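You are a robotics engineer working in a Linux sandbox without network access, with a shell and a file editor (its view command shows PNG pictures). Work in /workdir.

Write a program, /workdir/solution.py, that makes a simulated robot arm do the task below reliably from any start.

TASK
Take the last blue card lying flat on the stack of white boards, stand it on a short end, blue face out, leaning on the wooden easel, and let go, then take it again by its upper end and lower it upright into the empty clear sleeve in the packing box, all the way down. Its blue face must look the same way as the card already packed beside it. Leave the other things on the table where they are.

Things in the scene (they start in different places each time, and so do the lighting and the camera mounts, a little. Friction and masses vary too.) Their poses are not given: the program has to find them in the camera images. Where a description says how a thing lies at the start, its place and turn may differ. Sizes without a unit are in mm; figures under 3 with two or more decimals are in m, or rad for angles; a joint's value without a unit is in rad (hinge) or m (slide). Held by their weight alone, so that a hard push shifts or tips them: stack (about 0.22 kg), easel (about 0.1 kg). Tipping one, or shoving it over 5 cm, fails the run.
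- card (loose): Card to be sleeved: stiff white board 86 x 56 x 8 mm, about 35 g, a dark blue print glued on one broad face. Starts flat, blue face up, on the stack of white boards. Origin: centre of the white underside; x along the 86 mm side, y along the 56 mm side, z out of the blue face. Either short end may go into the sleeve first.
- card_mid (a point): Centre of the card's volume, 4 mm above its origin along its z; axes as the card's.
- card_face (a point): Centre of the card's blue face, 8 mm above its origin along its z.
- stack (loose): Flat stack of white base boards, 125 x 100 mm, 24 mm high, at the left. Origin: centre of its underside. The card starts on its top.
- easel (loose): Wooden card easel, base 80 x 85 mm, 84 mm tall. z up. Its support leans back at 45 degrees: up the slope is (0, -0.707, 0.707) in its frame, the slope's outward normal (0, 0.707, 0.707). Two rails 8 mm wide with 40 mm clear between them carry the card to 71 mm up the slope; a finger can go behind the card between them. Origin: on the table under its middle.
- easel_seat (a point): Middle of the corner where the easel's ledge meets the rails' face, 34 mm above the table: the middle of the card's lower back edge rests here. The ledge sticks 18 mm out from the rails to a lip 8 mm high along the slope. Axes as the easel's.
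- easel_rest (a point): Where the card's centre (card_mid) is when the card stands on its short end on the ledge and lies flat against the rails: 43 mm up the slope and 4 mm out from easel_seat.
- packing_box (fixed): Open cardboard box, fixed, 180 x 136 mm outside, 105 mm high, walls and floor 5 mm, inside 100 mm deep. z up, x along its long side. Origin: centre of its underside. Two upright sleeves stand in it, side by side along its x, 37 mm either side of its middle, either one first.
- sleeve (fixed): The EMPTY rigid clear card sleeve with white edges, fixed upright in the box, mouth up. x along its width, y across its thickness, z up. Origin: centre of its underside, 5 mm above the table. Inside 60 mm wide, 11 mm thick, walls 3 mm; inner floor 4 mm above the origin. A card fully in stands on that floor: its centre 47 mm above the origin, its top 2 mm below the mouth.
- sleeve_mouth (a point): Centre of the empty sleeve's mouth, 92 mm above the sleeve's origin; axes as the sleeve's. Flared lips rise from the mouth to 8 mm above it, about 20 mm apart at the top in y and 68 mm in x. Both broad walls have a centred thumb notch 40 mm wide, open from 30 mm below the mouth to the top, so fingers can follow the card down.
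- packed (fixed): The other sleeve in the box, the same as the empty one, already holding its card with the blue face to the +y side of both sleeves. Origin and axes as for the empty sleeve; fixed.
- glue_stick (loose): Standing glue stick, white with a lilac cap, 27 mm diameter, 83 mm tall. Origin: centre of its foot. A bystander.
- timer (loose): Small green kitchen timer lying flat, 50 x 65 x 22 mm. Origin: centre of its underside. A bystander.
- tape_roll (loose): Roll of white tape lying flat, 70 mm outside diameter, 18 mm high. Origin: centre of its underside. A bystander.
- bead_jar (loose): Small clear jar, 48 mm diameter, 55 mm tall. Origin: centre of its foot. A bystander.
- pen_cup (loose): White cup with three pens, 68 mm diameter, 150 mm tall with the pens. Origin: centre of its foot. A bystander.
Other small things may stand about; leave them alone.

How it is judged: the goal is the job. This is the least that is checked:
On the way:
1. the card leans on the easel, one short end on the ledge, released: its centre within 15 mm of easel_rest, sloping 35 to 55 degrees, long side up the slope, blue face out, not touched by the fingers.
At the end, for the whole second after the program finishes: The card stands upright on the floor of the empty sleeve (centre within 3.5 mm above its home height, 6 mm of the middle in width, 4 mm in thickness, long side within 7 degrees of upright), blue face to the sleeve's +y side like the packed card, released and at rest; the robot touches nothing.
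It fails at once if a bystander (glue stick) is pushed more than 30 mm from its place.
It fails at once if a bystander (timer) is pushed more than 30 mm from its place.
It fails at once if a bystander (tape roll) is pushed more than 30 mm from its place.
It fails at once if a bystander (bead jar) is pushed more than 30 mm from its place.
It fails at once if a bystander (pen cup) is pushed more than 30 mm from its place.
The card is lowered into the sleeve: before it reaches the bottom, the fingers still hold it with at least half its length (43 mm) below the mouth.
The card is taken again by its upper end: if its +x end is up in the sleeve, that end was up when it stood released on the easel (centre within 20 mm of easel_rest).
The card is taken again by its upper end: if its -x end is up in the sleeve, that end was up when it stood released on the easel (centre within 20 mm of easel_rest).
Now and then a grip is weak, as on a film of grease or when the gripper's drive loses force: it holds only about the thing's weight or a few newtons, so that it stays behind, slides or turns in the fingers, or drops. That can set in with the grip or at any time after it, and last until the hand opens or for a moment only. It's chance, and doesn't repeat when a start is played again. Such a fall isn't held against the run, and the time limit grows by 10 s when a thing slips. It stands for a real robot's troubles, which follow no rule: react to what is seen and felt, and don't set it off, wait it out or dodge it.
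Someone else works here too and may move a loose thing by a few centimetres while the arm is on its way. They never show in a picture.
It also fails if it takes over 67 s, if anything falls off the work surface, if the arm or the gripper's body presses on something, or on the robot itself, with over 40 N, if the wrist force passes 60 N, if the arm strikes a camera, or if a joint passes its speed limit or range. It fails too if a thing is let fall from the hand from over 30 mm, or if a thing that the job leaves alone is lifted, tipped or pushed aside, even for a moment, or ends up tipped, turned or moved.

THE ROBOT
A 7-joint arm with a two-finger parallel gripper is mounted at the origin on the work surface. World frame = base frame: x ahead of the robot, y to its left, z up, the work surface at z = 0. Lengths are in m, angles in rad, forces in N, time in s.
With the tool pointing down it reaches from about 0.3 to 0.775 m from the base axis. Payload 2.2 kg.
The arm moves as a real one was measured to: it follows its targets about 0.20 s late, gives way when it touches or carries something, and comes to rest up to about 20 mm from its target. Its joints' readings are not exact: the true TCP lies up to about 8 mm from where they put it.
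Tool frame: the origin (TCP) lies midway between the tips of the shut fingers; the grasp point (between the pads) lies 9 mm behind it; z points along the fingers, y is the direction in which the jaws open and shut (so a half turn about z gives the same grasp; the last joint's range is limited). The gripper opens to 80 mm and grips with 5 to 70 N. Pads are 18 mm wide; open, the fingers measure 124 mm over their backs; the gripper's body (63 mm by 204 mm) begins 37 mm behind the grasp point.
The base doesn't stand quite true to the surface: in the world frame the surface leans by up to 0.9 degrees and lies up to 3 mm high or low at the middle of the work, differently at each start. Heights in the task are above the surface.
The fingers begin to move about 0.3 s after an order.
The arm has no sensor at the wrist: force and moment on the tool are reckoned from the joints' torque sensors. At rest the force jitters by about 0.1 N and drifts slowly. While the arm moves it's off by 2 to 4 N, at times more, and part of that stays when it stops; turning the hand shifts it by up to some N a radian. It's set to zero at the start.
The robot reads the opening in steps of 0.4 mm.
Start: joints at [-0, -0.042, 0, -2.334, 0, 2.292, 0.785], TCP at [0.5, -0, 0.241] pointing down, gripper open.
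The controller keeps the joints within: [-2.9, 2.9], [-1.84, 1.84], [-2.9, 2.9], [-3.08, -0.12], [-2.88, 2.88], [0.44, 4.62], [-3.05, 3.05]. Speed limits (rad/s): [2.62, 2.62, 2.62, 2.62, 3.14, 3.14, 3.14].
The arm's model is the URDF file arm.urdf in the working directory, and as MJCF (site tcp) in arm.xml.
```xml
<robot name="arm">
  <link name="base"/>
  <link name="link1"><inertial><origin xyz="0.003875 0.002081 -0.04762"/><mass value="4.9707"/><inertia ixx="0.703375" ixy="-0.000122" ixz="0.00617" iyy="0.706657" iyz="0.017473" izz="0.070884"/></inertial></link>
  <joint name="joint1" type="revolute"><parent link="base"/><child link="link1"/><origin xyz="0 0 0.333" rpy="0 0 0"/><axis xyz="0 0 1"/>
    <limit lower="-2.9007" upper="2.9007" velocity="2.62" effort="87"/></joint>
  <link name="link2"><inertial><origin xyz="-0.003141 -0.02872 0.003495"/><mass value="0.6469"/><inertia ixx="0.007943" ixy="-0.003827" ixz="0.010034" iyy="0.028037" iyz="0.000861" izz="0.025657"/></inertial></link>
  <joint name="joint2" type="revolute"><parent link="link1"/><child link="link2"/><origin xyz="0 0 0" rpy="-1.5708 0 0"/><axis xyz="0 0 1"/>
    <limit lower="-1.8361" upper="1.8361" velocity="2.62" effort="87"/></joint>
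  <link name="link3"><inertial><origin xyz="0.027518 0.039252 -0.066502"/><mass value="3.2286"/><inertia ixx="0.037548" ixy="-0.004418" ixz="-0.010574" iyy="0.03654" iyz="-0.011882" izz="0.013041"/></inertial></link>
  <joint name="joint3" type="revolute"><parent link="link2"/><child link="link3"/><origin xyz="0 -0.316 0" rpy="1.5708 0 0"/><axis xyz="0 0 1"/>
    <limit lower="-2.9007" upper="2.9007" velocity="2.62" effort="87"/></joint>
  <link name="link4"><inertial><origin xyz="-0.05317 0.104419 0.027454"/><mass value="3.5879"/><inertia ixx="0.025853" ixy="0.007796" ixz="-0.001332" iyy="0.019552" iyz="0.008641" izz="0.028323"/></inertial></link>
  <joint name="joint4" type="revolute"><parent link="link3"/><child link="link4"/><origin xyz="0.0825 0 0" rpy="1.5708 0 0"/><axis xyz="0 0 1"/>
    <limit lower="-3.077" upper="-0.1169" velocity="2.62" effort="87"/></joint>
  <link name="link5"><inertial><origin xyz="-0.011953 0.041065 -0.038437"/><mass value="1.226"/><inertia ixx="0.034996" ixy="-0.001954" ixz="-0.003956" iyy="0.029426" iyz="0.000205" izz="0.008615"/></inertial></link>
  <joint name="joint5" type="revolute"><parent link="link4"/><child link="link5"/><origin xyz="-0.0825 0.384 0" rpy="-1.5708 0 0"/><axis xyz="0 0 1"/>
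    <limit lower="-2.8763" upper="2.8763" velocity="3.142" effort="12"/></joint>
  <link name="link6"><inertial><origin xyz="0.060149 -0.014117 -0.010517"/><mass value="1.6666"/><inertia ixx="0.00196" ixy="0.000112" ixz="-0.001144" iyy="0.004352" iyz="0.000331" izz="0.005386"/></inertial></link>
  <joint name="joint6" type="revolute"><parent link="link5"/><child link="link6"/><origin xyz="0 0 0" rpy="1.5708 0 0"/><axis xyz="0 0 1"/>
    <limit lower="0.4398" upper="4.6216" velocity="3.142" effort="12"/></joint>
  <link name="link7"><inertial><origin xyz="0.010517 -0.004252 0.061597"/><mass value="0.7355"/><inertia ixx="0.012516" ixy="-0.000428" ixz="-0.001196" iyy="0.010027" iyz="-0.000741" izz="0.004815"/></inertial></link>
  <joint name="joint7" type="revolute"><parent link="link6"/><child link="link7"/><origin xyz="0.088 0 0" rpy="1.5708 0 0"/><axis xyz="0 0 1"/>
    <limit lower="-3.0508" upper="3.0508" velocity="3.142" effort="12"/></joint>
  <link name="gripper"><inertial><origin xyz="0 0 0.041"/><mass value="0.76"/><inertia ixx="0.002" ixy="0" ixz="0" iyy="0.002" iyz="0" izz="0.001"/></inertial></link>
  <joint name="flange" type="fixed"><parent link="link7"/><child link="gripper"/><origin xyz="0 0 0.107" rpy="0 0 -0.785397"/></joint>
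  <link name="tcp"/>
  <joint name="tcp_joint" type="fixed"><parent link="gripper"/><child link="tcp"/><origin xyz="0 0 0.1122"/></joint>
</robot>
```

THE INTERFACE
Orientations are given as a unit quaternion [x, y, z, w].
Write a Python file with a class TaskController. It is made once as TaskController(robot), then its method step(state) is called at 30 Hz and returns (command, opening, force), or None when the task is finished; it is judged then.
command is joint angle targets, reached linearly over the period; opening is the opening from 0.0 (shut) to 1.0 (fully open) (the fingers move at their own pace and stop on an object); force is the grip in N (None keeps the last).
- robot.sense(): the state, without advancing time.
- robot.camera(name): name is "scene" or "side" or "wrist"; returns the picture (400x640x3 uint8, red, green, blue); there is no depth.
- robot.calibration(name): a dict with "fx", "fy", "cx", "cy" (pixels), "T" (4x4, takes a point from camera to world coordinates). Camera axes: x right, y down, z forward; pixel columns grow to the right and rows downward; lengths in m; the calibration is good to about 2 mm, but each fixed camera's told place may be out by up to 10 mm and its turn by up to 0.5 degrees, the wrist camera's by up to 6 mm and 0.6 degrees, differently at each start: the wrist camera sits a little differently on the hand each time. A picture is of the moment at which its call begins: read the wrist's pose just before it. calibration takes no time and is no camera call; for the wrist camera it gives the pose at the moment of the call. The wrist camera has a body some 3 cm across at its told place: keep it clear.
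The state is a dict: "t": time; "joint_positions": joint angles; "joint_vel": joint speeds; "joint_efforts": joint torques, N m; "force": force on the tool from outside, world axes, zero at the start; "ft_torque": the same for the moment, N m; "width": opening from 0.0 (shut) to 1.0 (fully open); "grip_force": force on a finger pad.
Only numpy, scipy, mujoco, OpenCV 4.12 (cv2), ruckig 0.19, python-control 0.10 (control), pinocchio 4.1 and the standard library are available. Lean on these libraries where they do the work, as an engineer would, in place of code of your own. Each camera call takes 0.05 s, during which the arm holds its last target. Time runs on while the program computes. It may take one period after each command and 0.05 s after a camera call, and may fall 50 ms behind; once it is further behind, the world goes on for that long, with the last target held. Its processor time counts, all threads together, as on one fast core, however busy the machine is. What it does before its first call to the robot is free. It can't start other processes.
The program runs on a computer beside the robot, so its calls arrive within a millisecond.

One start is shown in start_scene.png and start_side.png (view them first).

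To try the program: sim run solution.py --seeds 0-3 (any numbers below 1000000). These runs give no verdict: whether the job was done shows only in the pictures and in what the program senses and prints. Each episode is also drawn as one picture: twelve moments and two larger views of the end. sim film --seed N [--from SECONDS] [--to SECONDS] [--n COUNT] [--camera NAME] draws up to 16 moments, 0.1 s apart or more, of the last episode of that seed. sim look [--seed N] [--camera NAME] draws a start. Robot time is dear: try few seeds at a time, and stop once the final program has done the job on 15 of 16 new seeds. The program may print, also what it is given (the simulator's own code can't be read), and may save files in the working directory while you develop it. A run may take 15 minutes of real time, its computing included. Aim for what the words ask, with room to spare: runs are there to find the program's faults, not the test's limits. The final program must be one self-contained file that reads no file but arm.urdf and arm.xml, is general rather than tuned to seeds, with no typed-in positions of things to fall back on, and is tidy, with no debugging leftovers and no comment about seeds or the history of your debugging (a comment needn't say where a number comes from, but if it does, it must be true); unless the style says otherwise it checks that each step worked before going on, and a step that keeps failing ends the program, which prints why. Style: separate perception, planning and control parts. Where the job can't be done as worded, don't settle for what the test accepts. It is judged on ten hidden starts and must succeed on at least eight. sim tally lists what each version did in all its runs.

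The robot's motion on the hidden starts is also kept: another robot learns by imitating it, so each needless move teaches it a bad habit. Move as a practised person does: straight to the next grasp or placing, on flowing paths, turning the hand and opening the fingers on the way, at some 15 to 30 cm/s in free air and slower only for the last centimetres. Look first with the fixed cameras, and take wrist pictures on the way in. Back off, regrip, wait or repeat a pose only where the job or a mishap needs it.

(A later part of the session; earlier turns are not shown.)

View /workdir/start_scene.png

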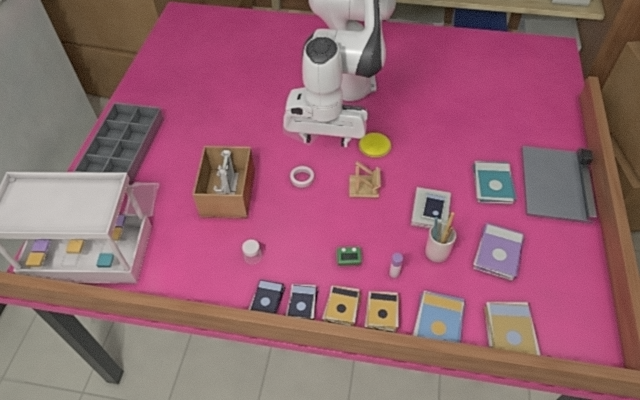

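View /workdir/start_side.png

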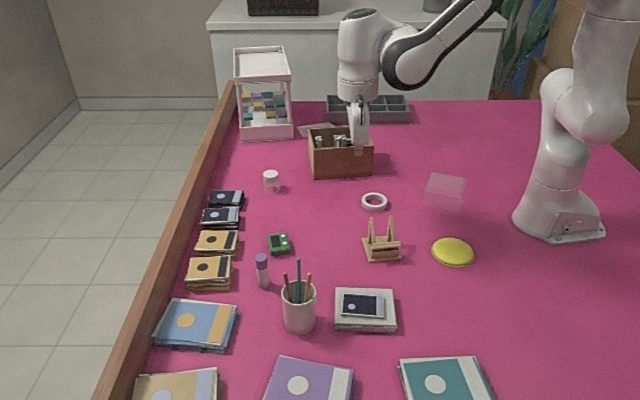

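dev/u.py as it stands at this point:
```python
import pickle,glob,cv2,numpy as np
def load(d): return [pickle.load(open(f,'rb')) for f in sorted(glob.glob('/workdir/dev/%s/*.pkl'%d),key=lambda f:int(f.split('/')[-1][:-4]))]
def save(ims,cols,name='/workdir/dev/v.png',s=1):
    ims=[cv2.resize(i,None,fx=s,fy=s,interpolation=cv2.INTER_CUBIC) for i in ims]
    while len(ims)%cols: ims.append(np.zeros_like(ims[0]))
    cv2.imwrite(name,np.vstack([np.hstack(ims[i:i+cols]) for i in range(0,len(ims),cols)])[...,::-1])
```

```bash
cd /workdir/dev; python -c "
from u import *
D=load('d1')
save([d[0][2][3] for d in D],3,'a.png')
save([d[0][7][3] for d in D],3,'b.png')
save([d[0][2][3][270:400,130:250] for d in D]+[d[0][2][3][270:400,390:510] for d in D],4,'c.png',4)
save([D[0][0][7][3][140:340,230:450],D[0][0][6][3][140:340,410:630],D[3][0][7][3][60:260,160:380],D[3][0][6][3][100:300,400:620]],2,'d.png',4)
"
```

View /workdir/dev/a.png

View /workdir/dev/b.png

View /workdir/dev/c.png

View /workdir/dev/d.png

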